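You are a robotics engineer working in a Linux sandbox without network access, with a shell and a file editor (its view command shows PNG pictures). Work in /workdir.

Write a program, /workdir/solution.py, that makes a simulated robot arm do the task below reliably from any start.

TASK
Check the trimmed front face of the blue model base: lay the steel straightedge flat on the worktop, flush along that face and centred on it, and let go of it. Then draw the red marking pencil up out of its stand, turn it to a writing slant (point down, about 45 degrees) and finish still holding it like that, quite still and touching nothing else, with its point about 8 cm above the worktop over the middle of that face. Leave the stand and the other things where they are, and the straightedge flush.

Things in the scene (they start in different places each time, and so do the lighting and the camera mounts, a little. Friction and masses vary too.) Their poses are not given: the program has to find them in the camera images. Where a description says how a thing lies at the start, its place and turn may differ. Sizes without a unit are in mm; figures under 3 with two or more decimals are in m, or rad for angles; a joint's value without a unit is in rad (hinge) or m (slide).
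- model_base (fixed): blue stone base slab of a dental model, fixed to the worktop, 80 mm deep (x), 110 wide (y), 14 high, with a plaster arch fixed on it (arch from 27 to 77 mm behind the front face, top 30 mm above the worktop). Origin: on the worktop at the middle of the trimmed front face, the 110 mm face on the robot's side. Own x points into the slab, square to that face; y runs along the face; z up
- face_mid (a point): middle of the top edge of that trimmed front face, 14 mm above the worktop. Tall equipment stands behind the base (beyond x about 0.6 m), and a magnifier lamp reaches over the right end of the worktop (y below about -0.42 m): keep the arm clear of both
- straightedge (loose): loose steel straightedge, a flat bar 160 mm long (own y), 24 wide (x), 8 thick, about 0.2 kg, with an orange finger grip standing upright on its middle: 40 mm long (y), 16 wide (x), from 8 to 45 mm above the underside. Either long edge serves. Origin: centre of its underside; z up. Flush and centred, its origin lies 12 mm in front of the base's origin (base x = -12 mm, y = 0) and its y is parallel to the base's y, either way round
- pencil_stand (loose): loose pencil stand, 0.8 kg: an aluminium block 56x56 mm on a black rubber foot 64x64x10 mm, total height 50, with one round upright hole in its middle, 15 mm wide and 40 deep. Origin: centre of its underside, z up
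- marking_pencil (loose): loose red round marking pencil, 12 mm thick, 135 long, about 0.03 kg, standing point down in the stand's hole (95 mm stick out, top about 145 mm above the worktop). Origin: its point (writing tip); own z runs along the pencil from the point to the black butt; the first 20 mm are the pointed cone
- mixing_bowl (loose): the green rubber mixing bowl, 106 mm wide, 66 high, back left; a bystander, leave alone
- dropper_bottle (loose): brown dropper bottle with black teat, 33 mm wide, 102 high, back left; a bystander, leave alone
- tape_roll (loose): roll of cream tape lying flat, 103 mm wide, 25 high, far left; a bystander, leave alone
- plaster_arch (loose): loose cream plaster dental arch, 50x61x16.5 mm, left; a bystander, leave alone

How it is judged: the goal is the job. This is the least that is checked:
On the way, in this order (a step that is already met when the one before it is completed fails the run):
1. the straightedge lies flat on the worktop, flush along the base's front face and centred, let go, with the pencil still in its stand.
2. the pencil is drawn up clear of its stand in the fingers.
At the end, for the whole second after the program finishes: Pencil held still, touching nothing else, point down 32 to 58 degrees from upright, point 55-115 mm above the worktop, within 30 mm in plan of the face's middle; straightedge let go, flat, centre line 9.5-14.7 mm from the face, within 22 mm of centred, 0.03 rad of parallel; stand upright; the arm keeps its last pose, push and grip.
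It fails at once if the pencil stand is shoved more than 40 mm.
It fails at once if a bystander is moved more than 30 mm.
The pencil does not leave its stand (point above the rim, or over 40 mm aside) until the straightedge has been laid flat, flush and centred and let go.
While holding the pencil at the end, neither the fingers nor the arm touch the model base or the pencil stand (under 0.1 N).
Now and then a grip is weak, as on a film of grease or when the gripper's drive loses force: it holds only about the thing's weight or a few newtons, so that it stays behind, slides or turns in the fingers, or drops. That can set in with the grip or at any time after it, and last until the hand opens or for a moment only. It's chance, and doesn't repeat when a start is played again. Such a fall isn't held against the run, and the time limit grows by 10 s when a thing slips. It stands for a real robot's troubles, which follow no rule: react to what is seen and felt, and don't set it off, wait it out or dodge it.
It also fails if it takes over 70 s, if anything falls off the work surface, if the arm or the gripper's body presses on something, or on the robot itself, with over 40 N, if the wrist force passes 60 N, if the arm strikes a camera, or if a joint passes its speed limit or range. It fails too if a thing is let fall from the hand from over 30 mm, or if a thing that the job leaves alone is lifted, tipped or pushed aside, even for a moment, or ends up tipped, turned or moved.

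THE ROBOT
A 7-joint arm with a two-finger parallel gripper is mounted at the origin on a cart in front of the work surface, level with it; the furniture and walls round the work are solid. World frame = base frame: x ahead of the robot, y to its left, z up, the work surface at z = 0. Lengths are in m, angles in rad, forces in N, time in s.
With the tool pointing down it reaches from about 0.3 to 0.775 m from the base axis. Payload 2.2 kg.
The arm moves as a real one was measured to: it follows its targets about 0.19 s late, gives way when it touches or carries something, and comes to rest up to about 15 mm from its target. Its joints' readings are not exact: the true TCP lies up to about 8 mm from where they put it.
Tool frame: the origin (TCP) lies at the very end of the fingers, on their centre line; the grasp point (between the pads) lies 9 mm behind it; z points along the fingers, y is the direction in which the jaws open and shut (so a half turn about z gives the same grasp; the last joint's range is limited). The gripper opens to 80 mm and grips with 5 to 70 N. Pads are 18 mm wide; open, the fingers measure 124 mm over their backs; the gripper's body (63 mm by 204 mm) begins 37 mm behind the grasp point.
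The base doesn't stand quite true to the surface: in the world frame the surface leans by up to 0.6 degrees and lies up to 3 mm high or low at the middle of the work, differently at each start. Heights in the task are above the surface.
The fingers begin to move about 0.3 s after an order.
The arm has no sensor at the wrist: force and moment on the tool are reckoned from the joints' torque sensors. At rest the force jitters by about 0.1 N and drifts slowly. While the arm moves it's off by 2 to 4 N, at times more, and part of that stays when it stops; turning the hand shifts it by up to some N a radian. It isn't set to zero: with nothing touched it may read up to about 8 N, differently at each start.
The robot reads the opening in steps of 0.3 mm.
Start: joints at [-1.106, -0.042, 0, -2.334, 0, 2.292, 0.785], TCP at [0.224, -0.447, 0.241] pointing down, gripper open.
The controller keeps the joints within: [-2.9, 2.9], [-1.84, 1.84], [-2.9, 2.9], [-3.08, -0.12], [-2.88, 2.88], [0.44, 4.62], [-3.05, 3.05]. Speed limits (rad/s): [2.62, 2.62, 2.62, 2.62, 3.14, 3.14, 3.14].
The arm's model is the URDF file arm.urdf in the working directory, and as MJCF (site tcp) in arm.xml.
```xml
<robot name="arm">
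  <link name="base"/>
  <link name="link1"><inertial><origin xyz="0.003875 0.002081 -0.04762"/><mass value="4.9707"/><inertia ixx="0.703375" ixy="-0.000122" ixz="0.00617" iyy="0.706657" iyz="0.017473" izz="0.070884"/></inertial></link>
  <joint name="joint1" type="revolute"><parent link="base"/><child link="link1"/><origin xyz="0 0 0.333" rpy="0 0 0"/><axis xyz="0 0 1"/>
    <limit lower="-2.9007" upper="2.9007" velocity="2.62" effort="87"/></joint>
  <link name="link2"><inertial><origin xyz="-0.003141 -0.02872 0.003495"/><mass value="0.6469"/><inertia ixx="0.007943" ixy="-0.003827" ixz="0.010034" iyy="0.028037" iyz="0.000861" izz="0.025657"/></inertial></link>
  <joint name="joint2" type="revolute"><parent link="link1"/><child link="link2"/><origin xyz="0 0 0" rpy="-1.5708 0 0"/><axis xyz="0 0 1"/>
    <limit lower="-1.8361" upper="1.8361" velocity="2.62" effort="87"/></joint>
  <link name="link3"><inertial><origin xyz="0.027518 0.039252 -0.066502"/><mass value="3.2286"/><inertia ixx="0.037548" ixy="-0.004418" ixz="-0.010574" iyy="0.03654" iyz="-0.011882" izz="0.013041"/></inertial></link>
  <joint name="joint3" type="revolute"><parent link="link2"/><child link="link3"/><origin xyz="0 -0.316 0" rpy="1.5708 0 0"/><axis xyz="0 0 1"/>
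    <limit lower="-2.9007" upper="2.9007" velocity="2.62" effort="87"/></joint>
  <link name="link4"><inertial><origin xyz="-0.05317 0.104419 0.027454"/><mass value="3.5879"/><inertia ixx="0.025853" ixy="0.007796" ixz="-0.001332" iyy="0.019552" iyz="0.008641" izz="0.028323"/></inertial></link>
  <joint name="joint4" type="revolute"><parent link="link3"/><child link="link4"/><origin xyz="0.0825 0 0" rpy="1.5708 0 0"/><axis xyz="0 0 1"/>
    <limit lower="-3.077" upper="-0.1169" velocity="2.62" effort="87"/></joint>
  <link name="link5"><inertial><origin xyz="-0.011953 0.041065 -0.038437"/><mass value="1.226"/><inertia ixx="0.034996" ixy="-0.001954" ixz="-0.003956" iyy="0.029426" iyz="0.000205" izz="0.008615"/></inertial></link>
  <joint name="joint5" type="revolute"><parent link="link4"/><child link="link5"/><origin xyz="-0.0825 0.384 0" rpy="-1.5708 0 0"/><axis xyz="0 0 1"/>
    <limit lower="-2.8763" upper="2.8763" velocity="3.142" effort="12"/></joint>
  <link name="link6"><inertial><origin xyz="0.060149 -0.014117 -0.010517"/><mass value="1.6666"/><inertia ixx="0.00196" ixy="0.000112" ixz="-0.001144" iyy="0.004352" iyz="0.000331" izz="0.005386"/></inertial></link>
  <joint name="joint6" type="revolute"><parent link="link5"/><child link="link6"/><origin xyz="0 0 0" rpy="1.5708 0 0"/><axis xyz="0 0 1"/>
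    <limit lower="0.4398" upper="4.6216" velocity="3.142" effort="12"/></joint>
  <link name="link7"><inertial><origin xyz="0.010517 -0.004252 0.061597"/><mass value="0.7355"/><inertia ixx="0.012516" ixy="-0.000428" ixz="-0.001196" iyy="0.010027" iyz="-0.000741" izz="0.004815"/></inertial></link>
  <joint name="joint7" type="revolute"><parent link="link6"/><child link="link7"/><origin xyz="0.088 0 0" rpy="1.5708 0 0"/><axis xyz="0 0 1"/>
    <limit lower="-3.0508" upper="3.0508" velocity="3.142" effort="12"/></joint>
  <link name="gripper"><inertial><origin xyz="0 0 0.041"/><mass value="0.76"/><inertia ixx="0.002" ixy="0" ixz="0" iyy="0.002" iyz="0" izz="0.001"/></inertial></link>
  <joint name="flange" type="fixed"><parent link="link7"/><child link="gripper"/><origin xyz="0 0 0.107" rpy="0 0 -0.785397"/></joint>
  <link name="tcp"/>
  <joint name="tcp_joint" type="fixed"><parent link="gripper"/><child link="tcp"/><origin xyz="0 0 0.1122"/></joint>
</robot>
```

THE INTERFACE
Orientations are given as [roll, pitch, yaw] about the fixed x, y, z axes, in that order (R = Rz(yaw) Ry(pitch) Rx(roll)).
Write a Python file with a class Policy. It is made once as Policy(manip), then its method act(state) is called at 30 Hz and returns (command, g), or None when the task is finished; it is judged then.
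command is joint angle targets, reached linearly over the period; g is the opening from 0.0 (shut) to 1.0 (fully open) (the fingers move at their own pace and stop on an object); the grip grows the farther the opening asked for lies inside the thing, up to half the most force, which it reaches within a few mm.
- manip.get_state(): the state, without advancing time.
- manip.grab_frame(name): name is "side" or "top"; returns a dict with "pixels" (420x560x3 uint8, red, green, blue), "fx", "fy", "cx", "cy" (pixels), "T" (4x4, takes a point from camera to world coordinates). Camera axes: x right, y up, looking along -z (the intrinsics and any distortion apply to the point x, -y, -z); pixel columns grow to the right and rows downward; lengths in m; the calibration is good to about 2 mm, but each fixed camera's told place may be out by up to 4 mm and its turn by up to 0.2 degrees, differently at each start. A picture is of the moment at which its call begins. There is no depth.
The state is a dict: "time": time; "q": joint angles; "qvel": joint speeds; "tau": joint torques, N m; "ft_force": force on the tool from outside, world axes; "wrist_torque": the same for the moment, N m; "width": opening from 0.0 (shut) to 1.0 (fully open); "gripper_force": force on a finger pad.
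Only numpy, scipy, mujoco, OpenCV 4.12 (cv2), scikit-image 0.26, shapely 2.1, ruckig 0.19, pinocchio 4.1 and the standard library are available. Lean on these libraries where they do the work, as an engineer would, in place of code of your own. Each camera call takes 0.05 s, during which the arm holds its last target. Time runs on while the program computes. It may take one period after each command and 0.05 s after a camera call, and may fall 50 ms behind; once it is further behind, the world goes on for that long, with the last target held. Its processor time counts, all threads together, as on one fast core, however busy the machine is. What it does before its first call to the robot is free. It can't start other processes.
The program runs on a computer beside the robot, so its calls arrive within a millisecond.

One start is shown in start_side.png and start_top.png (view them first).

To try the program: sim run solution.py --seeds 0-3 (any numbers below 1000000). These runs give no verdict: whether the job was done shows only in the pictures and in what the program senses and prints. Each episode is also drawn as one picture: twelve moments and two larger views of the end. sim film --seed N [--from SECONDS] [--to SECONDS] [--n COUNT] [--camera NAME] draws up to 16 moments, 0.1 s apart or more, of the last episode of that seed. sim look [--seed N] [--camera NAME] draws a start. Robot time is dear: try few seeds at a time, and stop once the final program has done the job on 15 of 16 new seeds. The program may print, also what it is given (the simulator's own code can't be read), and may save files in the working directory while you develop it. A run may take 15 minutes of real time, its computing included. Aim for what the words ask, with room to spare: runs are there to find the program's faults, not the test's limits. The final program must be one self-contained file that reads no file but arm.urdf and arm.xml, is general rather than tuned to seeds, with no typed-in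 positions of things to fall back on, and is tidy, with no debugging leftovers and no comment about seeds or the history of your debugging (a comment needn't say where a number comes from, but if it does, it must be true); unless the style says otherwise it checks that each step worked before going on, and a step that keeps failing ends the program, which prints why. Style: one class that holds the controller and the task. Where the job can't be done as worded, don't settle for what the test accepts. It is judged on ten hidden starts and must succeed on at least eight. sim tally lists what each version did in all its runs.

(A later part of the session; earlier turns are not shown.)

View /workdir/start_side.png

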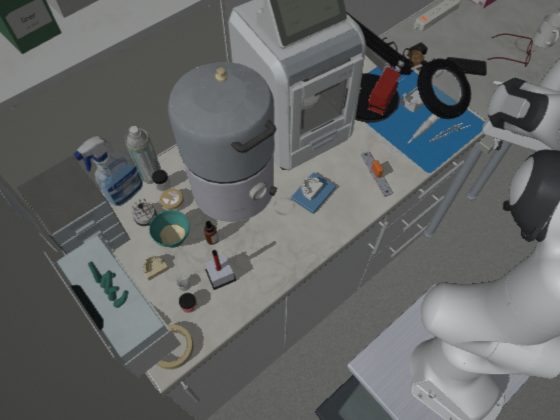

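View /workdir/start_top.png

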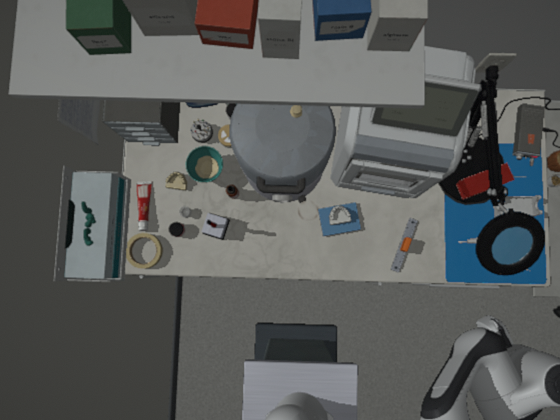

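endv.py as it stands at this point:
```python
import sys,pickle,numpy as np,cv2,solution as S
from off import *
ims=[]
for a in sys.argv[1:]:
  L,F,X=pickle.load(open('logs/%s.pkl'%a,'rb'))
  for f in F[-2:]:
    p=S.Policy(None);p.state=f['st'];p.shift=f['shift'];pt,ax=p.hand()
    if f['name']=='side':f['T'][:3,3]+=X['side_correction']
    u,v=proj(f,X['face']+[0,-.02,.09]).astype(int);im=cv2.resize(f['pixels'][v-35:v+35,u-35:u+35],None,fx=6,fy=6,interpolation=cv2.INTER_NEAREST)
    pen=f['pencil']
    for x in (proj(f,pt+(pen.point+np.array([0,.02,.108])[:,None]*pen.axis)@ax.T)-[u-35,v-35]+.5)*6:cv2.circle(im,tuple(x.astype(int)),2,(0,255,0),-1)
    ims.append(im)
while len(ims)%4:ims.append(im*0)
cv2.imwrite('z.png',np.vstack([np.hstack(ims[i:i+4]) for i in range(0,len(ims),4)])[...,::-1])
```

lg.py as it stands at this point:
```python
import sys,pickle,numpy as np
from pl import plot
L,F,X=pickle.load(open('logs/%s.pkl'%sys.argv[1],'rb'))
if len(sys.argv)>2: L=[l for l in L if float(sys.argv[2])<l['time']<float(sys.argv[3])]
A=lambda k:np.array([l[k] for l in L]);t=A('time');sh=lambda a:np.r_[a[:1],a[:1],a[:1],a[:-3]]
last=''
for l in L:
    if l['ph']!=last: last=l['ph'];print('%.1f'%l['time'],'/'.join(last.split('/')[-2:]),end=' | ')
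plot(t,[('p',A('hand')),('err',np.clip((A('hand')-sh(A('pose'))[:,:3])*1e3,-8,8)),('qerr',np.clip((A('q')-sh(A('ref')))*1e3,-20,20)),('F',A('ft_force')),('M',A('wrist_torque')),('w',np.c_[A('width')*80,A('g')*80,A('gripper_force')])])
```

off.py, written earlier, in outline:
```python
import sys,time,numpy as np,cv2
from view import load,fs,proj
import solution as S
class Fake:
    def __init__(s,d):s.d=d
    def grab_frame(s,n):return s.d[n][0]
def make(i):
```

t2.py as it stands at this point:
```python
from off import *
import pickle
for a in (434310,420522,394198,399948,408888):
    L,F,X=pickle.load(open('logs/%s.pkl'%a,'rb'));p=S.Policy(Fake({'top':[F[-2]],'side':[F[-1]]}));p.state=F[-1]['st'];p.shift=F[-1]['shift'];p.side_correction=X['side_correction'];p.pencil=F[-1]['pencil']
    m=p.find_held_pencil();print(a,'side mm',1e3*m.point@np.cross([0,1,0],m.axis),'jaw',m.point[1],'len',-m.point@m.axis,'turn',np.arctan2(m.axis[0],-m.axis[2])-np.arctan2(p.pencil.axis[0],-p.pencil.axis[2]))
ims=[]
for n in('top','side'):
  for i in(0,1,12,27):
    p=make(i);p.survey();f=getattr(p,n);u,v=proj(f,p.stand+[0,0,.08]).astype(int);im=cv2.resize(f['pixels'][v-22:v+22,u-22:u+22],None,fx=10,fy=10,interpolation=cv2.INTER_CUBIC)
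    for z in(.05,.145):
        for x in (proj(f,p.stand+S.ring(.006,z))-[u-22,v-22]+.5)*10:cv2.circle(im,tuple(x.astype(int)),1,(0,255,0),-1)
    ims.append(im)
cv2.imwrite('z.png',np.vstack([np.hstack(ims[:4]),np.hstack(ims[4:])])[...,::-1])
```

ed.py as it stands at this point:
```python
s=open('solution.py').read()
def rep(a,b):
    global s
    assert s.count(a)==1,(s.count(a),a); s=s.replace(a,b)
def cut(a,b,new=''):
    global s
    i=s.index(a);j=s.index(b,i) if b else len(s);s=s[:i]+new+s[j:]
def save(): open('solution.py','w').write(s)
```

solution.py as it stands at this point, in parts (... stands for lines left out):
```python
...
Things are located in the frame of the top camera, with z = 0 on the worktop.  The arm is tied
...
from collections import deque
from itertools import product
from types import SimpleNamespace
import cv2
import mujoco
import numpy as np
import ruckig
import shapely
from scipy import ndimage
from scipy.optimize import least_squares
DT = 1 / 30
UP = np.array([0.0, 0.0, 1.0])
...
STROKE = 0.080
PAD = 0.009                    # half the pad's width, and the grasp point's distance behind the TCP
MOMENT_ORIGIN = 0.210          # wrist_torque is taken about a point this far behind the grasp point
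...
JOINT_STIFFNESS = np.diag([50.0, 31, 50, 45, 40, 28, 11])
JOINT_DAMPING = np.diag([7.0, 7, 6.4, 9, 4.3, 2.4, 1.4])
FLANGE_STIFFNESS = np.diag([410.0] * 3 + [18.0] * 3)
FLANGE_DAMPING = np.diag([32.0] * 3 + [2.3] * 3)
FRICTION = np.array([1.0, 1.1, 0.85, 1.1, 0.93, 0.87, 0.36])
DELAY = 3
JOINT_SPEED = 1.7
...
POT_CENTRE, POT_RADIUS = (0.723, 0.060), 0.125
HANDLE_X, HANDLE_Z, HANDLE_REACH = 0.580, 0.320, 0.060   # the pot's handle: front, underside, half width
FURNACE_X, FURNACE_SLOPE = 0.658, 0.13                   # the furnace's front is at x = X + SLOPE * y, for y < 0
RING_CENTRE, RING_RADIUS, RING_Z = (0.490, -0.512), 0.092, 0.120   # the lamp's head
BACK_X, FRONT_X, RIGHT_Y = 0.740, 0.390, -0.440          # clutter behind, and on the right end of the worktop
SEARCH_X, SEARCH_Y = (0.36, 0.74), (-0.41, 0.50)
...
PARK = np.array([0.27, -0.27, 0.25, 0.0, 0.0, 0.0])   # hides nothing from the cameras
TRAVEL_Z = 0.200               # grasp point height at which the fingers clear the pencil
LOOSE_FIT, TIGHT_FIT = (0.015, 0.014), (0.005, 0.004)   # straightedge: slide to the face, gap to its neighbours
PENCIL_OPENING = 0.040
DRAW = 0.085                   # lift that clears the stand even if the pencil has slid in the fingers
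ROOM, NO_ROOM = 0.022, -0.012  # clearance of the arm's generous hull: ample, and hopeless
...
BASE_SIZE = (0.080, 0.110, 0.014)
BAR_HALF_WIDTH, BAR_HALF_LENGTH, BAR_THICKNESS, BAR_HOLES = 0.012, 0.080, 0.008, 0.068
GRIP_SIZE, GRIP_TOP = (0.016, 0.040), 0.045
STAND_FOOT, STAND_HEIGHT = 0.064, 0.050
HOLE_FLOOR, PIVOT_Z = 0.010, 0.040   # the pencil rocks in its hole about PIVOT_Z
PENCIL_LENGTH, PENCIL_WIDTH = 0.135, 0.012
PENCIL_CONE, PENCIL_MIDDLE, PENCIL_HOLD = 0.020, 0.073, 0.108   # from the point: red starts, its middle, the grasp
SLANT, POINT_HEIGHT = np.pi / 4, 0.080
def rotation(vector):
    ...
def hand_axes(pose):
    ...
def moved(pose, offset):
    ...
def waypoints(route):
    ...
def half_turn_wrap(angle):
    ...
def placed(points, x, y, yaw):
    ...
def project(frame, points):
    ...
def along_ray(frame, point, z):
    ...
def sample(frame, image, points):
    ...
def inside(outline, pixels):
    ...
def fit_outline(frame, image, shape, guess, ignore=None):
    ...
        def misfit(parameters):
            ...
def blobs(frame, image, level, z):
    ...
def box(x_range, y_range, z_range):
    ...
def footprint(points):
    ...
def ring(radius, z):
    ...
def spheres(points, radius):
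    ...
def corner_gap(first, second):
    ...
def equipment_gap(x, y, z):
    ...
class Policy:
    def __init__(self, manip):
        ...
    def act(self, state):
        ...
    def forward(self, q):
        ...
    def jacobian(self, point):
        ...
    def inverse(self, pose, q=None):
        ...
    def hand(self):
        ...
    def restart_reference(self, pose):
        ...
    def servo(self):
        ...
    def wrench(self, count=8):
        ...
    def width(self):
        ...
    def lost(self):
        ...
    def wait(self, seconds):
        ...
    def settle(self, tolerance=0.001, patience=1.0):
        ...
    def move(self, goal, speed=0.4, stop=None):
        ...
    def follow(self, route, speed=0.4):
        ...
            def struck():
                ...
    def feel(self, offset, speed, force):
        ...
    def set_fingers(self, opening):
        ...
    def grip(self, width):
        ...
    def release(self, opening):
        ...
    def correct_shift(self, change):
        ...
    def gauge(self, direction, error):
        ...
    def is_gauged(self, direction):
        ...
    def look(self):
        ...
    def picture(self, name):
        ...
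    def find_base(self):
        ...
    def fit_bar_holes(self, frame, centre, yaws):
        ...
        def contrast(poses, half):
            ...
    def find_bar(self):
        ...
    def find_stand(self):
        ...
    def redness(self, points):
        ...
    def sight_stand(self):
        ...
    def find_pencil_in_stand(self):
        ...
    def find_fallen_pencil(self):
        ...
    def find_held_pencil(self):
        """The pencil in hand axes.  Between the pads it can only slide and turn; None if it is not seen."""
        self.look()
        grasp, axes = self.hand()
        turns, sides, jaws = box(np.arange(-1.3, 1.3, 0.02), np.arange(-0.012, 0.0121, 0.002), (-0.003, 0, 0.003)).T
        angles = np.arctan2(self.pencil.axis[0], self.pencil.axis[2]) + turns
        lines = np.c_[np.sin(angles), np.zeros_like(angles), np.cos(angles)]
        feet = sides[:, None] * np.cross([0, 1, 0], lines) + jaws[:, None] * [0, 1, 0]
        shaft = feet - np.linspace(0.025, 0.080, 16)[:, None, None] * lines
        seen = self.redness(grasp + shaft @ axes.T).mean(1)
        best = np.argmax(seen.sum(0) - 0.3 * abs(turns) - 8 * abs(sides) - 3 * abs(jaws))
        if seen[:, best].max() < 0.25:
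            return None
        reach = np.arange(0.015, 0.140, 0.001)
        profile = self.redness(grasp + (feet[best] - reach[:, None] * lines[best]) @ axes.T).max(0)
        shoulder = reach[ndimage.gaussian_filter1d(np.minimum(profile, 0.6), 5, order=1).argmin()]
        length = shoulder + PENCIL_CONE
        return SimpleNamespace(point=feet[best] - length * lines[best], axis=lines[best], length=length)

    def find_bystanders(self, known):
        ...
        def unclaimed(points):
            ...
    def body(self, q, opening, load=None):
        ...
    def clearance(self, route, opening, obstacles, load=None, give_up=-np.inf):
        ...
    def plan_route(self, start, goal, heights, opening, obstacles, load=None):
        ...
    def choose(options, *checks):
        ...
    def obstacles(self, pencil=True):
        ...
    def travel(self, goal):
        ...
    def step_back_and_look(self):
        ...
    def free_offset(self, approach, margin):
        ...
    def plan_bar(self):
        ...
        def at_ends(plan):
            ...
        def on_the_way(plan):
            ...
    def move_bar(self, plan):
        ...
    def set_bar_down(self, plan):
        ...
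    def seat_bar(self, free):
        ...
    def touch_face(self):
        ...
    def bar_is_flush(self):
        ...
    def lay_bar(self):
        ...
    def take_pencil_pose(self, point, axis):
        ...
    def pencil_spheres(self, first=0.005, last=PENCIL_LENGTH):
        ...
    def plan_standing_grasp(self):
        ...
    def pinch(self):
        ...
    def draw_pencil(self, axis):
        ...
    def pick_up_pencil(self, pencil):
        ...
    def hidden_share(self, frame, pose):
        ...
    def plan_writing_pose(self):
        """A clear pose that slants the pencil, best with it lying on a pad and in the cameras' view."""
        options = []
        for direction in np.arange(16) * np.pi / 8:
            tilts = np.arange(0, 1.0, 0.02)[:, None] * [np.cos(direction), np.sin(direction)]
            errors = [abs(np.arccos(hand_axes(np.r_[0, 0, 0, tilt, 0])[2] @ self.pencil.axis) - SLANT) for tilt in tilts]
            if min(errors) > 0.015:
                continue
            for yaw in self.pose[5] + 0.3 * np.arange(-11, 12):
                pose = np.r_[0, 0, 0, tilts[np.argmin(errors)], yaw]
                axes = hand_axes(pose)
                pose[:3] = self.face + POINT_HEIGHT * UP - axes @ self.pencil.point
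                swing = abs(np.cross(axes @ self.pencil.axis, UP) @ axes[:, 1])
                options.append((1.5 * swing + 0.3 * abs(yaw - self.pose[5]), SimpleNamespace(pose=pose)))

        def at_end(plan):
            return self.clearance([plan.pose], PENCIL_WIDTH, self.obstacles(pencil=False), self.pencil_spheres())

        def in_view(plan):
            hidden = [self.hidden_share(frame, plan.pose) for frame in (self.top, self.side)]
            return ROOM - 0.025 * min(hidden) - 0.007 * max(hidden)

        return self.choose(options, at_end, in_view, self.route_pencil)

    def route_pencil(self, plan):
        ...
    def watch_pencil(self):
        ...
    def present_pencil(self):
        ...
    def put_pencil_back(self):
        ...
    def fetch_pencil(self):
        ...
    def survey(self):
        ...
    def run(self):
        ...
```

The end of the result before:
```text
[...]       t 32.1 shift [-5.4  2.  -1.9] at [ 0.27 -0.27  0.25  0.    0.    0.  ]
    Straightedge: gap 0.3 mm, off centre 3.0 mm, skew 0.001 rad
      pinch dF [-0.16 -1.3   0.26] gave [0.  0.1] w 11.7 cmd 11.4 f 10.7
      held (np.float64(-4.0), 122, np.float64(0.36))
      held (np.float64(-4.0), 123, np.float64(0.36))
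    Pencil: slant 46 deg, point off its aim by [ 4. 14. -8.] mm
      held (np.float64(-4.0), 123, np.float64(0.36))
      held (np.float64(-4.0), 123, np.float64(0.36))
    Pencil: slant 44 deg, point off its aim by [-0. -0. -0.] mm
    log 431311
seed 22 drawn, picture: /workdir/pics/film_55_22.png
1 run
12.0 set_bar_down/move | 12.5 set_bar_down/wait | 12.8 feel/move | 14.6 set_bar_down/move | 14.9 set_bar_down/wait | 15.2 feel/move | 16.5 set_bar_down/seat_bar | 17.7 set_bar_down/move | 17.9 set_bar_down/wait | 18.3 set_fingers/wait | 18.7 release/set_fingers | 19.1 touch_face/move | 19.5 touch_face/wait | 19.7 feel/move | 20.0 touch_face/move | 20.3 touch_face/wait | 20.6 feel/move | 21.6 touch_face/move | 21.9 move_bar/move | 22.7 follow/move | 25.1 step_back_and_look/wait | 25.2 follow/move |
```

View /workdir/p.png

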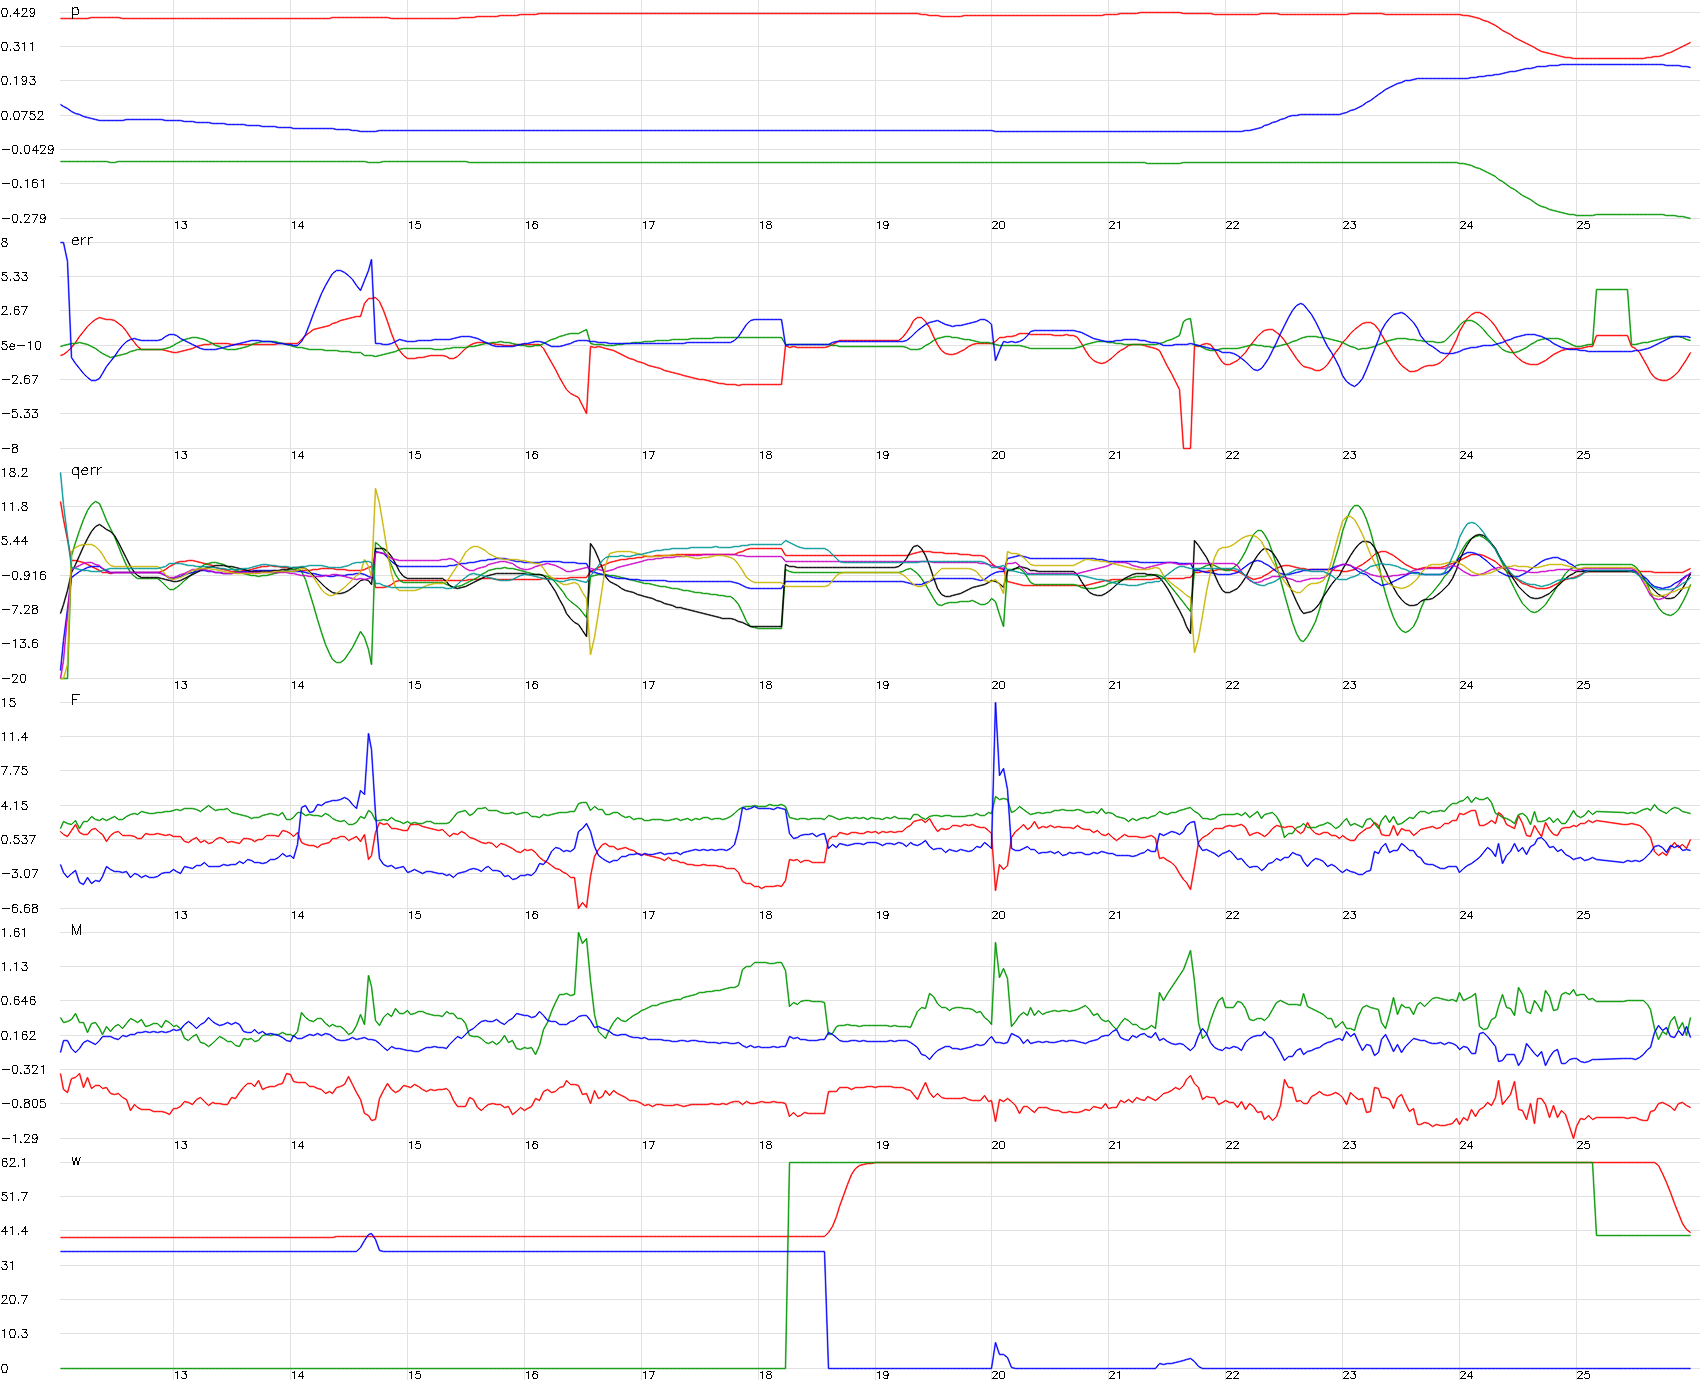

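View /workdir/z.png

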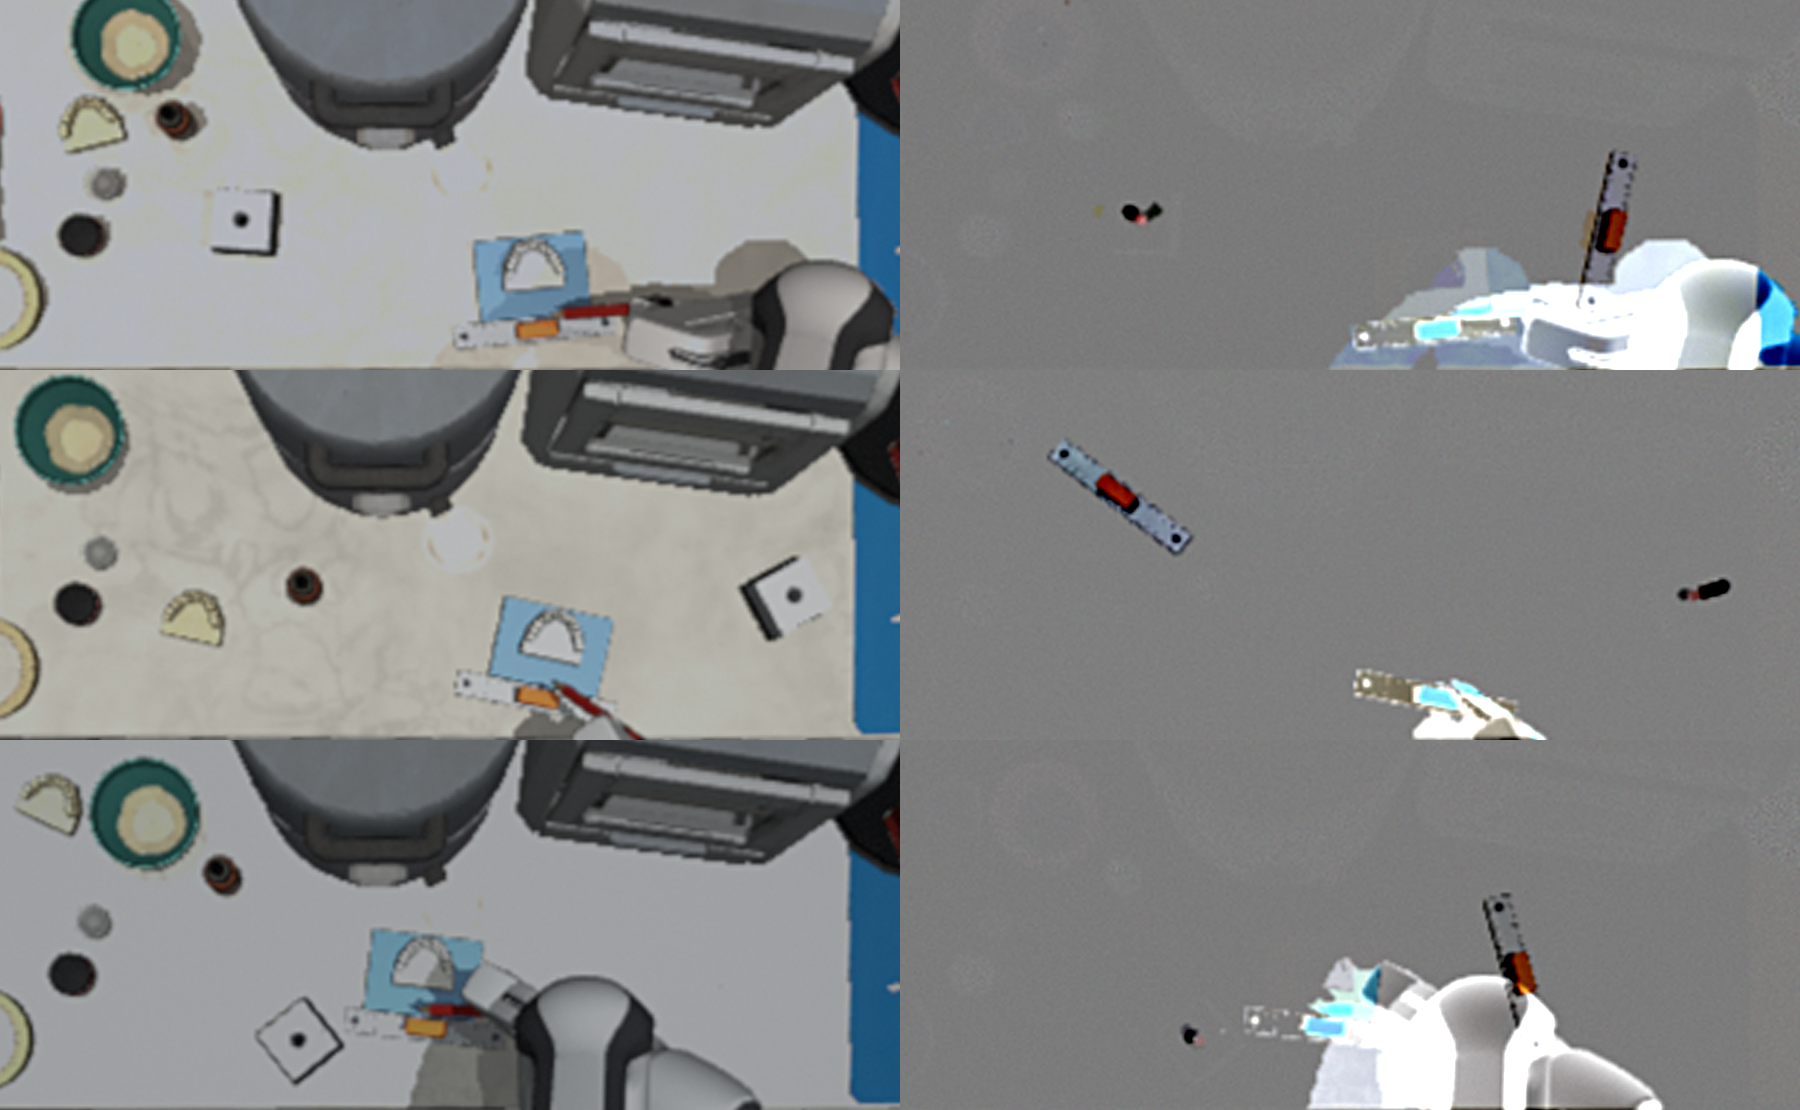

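```bash
cd /workdir; python3 endv.py 431311 394198 408888; python3 lg.py 431311 3 16; cat > t2.py <<'E'
from off import *
import pickle
for a in (434310,420522,399948,431311,394198,408888):
    L,F,X=pickle.load(open('logs/%s.pkl'%a,'rb'));p=S.Policy(Fake({'top':[F[-2]],'side':[F[-1]]}));p.state=F[-1]['st'];p.shift=F[-1]['shift'];p.side_correction=X['side_correction'];p.pencil=F[-1]['pencil'];p.bar=(X['face']+S.placed([-.012,0,0],0,0,X['face_yaw']),X['face_yaw'])
    m=p.find_held_pencil();g,ax=p.hand();r=np.arange(.07,.125,.004);print(a,m.length);print((p.redness(g+(m.point+(m.length-r)[:,None]*m.axis)@ax.T)*10).round().astype(int))
E
python3 t2.py
```

View /workdir/z.png

View /workdir/p.png

```text
3.0 follow/move | 3.7 move_bar/wait | 4.0 feel/move | 5.3 settle/wait | 5.5 set_fingers/wait | 5.9 grip/set_fingers | 6.3 follow/move | 8.7 set_fingers/wait | 9.2 release/set_fingers | 9.7 follow/move | 12.7 step_back_and_look/wait | 12.8 follow/move | 15.2 move_bar/wait | 15.5 feel/move | 434310 0.11100000000000007
[[10 10  9  6  3  1  0  0  0  0  0  0  0  0]
 [10 10 10 10  9  4  0  0  0  0  0  0  0  0]]
420522 0.11700000000000008
[[10  9  9  9  9  8  5  2  1  0  0  0  0  0]
 [10 10  9  9  9  7  2  0  0  0  0  0  0  0]]
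399948 0.10800000000000007
[[10  9  9  6  2  0  0  0  0  0  0  0  0  0]
 [10 10 10  9  5  1  0  0  0  0  0  0  0  0]]
431311 0.12000000000000008
[[10 10 10 10 10 10  9  5  2  0  0  0  0  0]
 [10 10 10 10 10 10  9  5  1  0  0  0  0  0]]
394198 0.11200000000000007
[[ 9  9  7  3  3  4  1  0  0  0  0  0  0  0]
 [10 10 10  9  9  5  1  0  0  0  0  0  0  0]]
408888 0.11800000000000008
[[10 10 10 10 10  9  7  3  0  0  0  0  0  0]
 [10 10 10 10 10  9  4  0  0  0  0  0  0  0]]
```

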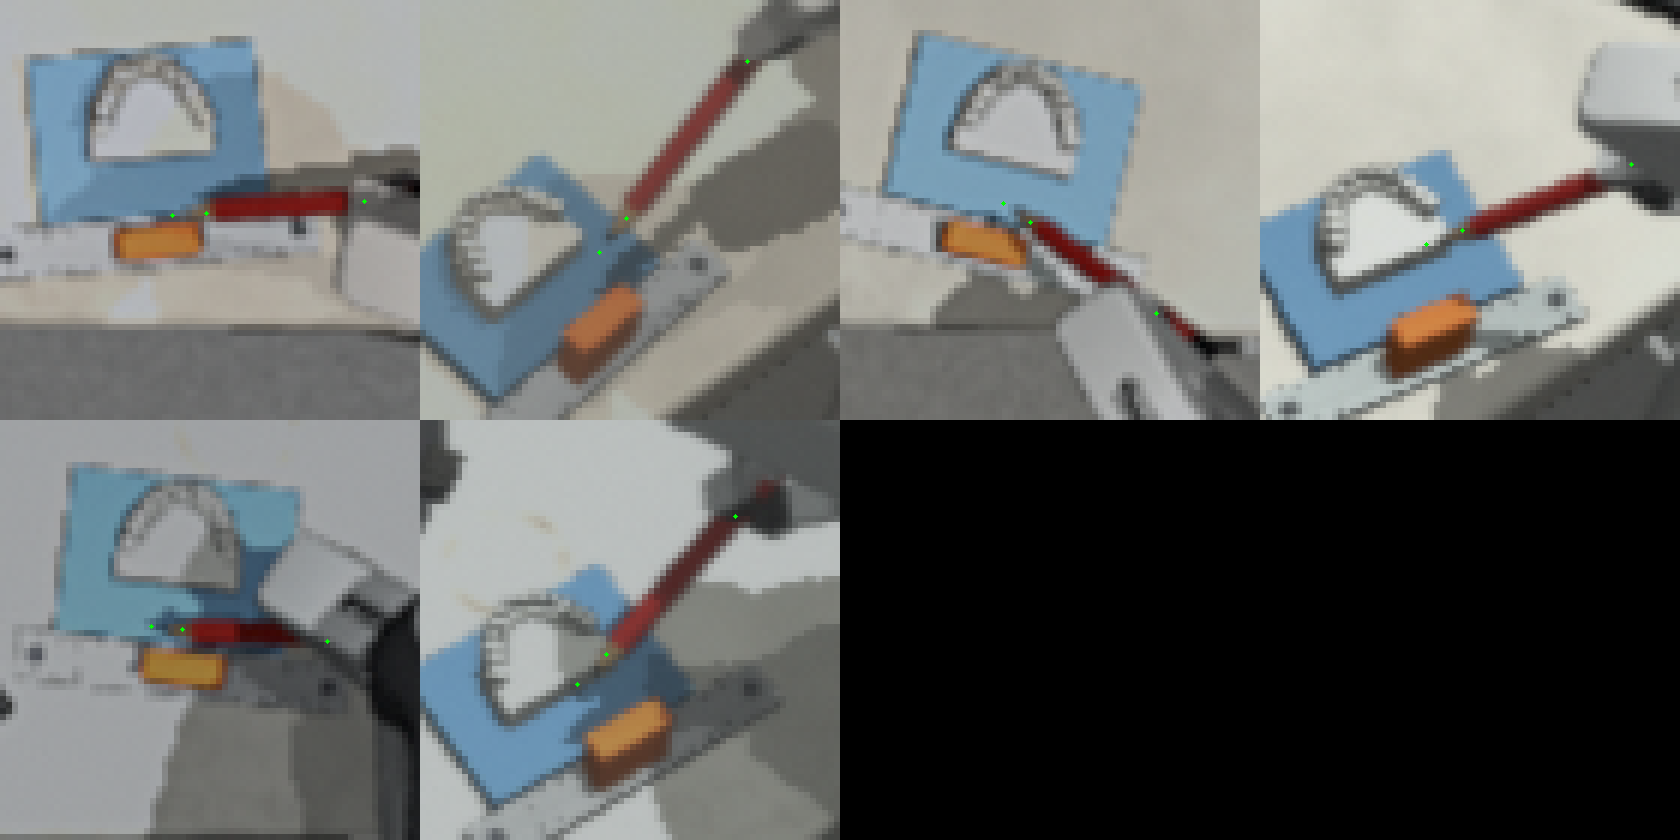

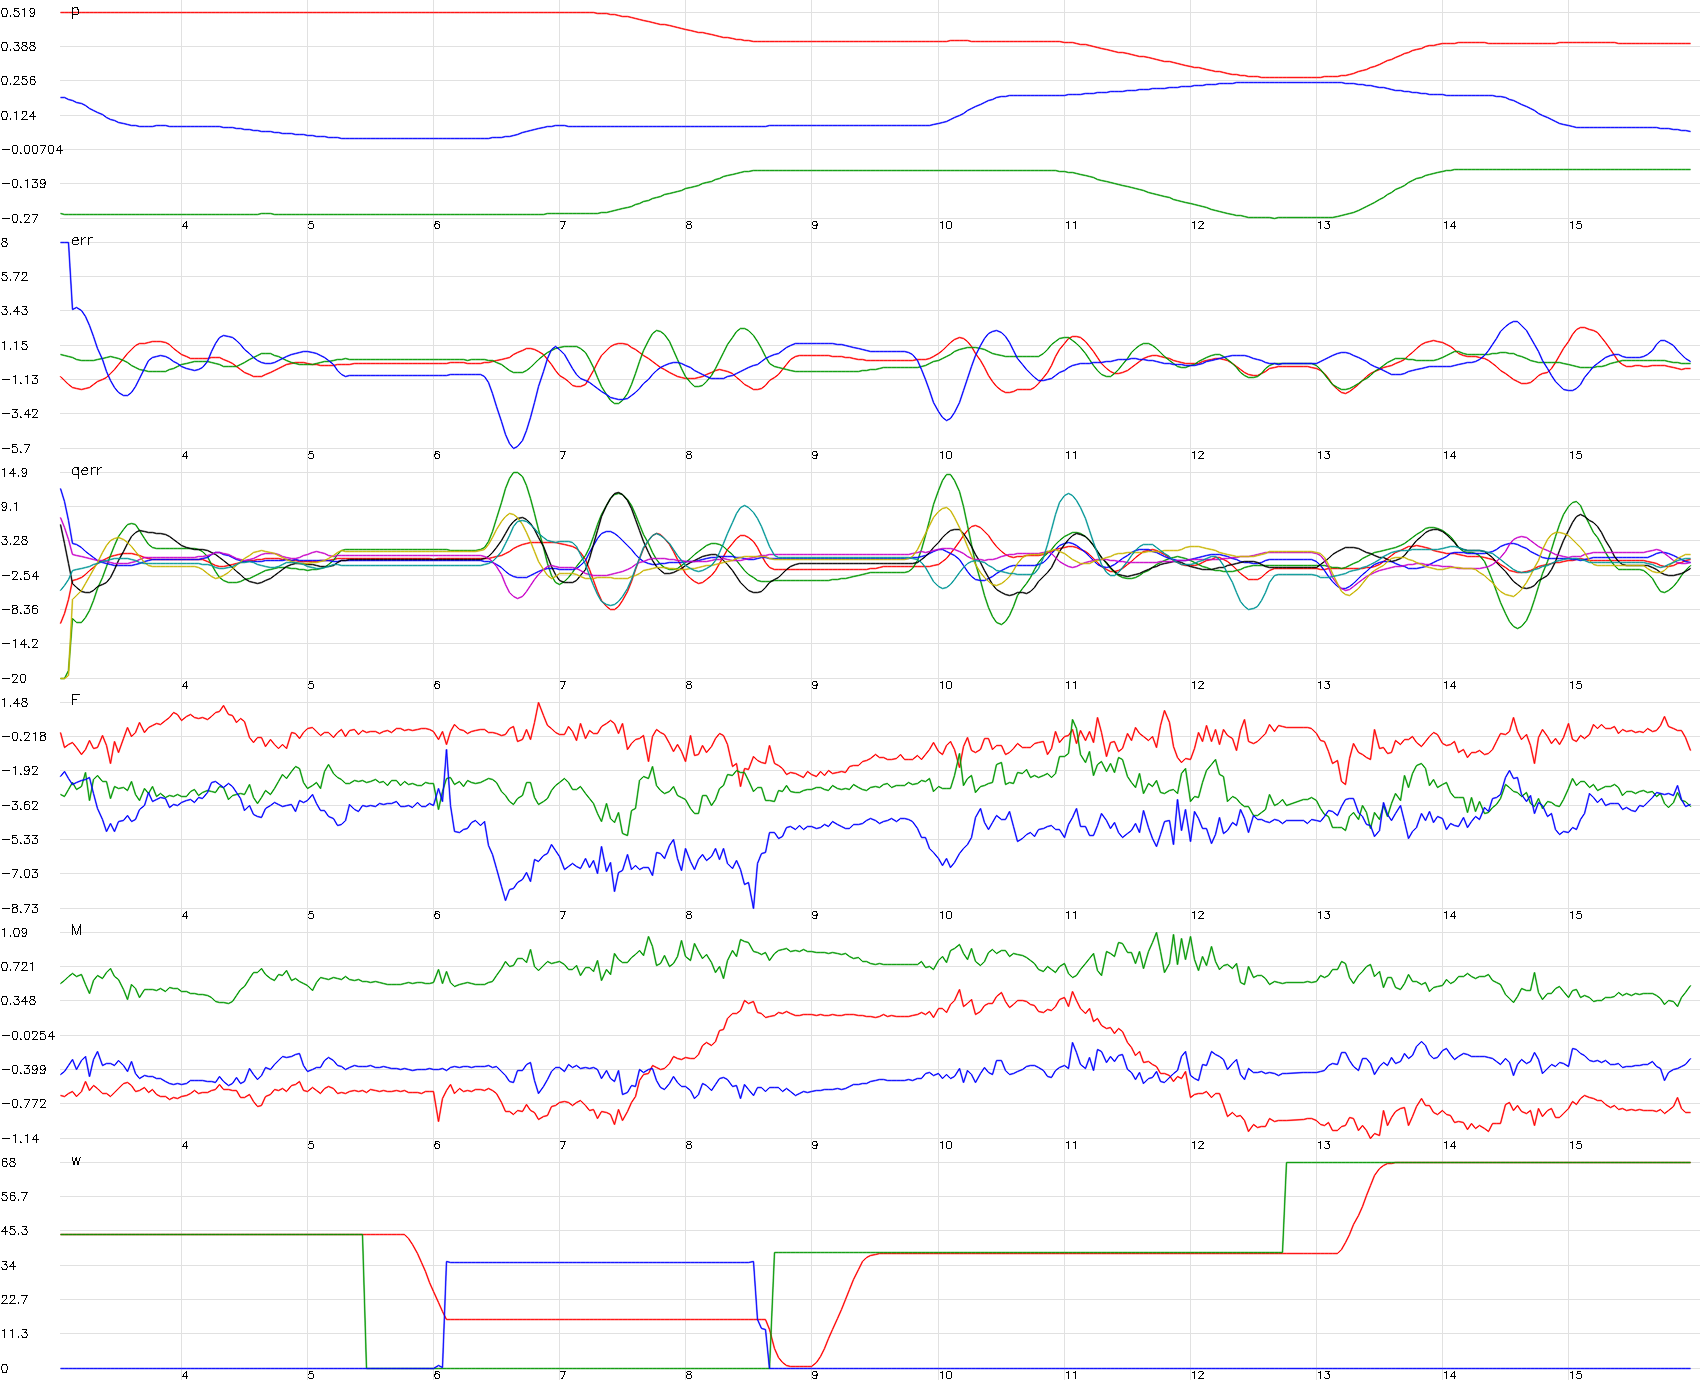

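```bash
cd /workdir; python3 - <<'E'
from ed import rep,cut,save
rep("gaussian_filter1d(np.minimum(profile, 0.6), 5, order=1).argmin()]","gaussian_filter1d(profile, 5, order=1).argmin()] - 0.003   # less the blur")
rep('''                options.append((1.5 * swing + 0.3 * abs(yaw - self.pose[5]), SimpleNamespace(pose=pose)))''','''                overhang = max(FRONT_X + 0.06 - (pose[:3] + axes @ self.pencil_spheres()[-1, :3])[0], 0)
                cost = 1.5 * swing + 0.3 * abs(yaw - self.pose[5]) + 10 * overhang
                options.append((cost, SimpleNamespace(pose=pose)))''')
rep("best with it lying on a pad and in the cameras' view.","best with it lying on a pad, over the worktop and in view.")
save()
E
cat > inj.py <<'E'

_Q=Policy
class Policy(_Q):
    """events: (phase substring, seconds into phase, seconds open)"""
    def act(s,st):
        r=super().act(st)
        if r is None: return r
        if not hasattr(s,'ev'): s.ev=list(EVENTS);s.t0=None;s.until=-1
        if s.ev:
            ph,dt,dur=s.ev[0]
            if s.t0 is None and ph in s.phase(): s.t0=st['time']
            if s.t0 is not None and st['time']>s.t0+dt: s.until=st['time']+dur;s.ev.pop(0);s.t0=None;s.g=st['width']+.04;print('  INJECT %.1f'%st['time'],ph)
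        return (r[0],s.g) if st['time']<s.until else r
    def watch_pencil(s):
        ok=yield from super().watch_pencil()
        if PUTBACK and not hasattr(s,'pb'): s.pb=1;return False
        return ok
    def find_fallen_pencil(s):
        r=super().find_fallen_pencil();print('  fallen',r);return r
    def find_pencil_in_stand(s):
        r=super().find_pencil_in_stand();print('  t %.1f standing'%s.state['time'],r);return r
E
mk(){ (cat solution.py hook.py; echo "EVENTS=$1;PUTBACK=$2"; cat inj.py) > inj_run.py; }
mk "[('draw_pencil/pinch',3.6,.5),('present_pencil/follow',0.8,.5)]" 0; sim run inj_run.py --seeds 2
mk "[('present_pencil/settle',0,.5)]" 0; sim run inj_run.py --seeds 6
mk "[]" 1; sim run inj_run.py --seeds 7
```

```text
seed 2: ran (48.03 s, 0.42 s of it while the program computed)
  peaks (forces smoothed over 0.04 s; joint_speed as a share of its limit): {'wrist_N': 8.98, 'joint_speed': 0.34}
  printed:
      t 0.0 shift [-0.5 -2.5  0. ] at [ 0.22 -0.45  0.25  0.    0.   -1.11]
    Straightedge: gap 27.1 mm, off centre 277.6 mm, skew 0.723 rad
      t 18.3 shift [-0.5 -2.5 -1.1] at [ 0.49 -0.05  0.02  0.    0.   -0.26]
      t 19.8 shift [-2.6 -2.  -1.1] at [ 0.5  -0.05  0.02  0.    0.   -0.26]
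      t 23.5 shift [-1.   4.1 -1.1] at [ 0.27 -0.26  0.25  0.    0.    0.  ]
    Straightedge: gap 0.6 mm, off centre 6.2 mm, skew -0.009 rad
      t 23.5 standing [-0.03996006 -0.01998003  0.9990015 ]
      pinch dF [0.36 0.76 0.41] gave [0. 0.] w 11.4 cmd 11.3 f 11.1
      INJECT 31.2 draw_pencil/pinch
    The pencil slipped out of the fingers.
    Straightedge: gap 0.6 mm, off centre 6.2 mm, skew -0.009 rad
      t 35.1 standing [-0.10907675  0.06941248  0.99160686]
      pinch dF [-0.38  0.46  0.84] gave [0. 0.] w 11.7 cmd 11.4 f 10.1
      INJECT 45.0 present_pencil/follow
      held (np.float64(-0.0), 109, np.float64(0.26))
      held (np.float64(-0.0), 113, np.float64(0.26))
      held (np.float64(0.0), 113, np.float64(0.26))
    Pencil: slant 45 deg, point off its aim by [-2.  5. -1.] mm
    log 404493
seed 2 drawn, picture: /workdir/pics/film_56_2.png
1 run
seed 6: ran (39.18 s, 0.47 s of it while the program computed)
  peaks (forces smoothed over 0.04 s; joint_speed as a share of its limit): {'wrist_N': 8.61, 'joint_speed': 0.46}
  printed:
      t 0.0 shift [-1.3 -0.6  0. ] at [ 0.22 -0.45  0.25  0.    0.   -1.11]
    Straightedge: gap -94.6 mm, off centre -254.7 mm, skew 0.359 rad
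      t 17.0 shift [-1.3 -0.6 -5.3] at [ 0.44 -0.01  0.02  0.    0.   -0.08]
      t 18.4 shift [-3.7 -0.4 -5.3] at [ 0.45 -0.01  0.02  0.    0.   -0.08]
      t 22.1 shift [-3.6  0.7 -5.3] at [ 0.27 -0.27  0.25  0.    0.    0.  ]
    Straightedge: gap 0.3 mm, off centre 1.2 mm, skew -0.002 rad
      t 22.1 standing [0. 0. 1.]
      pinch dF [ 0.24 -0.    0.74] gave [0. 0.] w 11.4 cmd 11.2 f 13.5
      INJECT 36.7 present_pencil/settle
      held (np.float64(-2.0), 112, np.float64(0.35))
      held (np.float64(0.0), 113, np.float64(0.43))
      held (np.float64(-2.0), 115, np.float64(0.37))
    Pencil: slant 45 deg, point off its aim by [ 1.  7. -2.] mm
    log 417102
seed 6 drawn, picture: /workdir/pics/film_57_6.png
1 run
seed 7: ran (53.57 s, 0.87 s of it while the program computed)
  peaks (forces smoothed over 0.04 s; joint_speed as a share of its limit): {'wrist_N': 9.42, 'joint_speed': 0.37}
  printed:
      t 0.0 shift [ 0.3 -0.1  0. ] at [ 0.22 -0.45  0.25  0.    0.   -1.11]
    Straightedge: gap -18.3 mm, off centre 221.0 mm, skew 0.382 rad
      t 16.2 shift [ 0.3 -0.1 -1.5] at [ 0.41 -0.1   0.02  0.    0.   -0.18]
      t 18.0 shift [-2.5  0.4 -1.5] at [ 0.43 -0.1   0.02  0.    0.   -0.18]
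      t 21.5 shift [-2.   3.5 -1.5] at [ 0.27 -0.27  0.25  0.    0.    0.  ]
    Straightedge: gap 0.5 mm, off centre 3.0 mm, skew -0.005 rad
      t 21.5 standing [0. 0. 1.]
      pinch dF [-0.71  1.19  0.84] gave [-0. -1.] w 11.7 cmd 11.4 f 10.4
      held (np.float64(-6.0), 112, np.float64(0.35))
      held (np.float64(-6.0), 111, np.float64(0.35))
    The pencil moves in the fingers.
    Straightedge: gap 0.5 mm, off centre 3.1 mm, skew -0.005 rad
      t 40.5 standing [-0.06982565 -0.00997509  0.99750934]
      pinch dF [-0.63  1.02  1.19] gave [-0.  -0.8] w 11.7 cmd 11.4 f 10.5
      held (np.float64(-2.0), 108, np.float64(0.24))
      held (np.float64(-2.0), 108, np.float64(0.24))
    Pencil: slant 45 deg, point off its aim by [6. 4. 4.] mm
    log 417695
seed 7 drawn, picture: /workdir/pics/film_58_7.png
1 run
```

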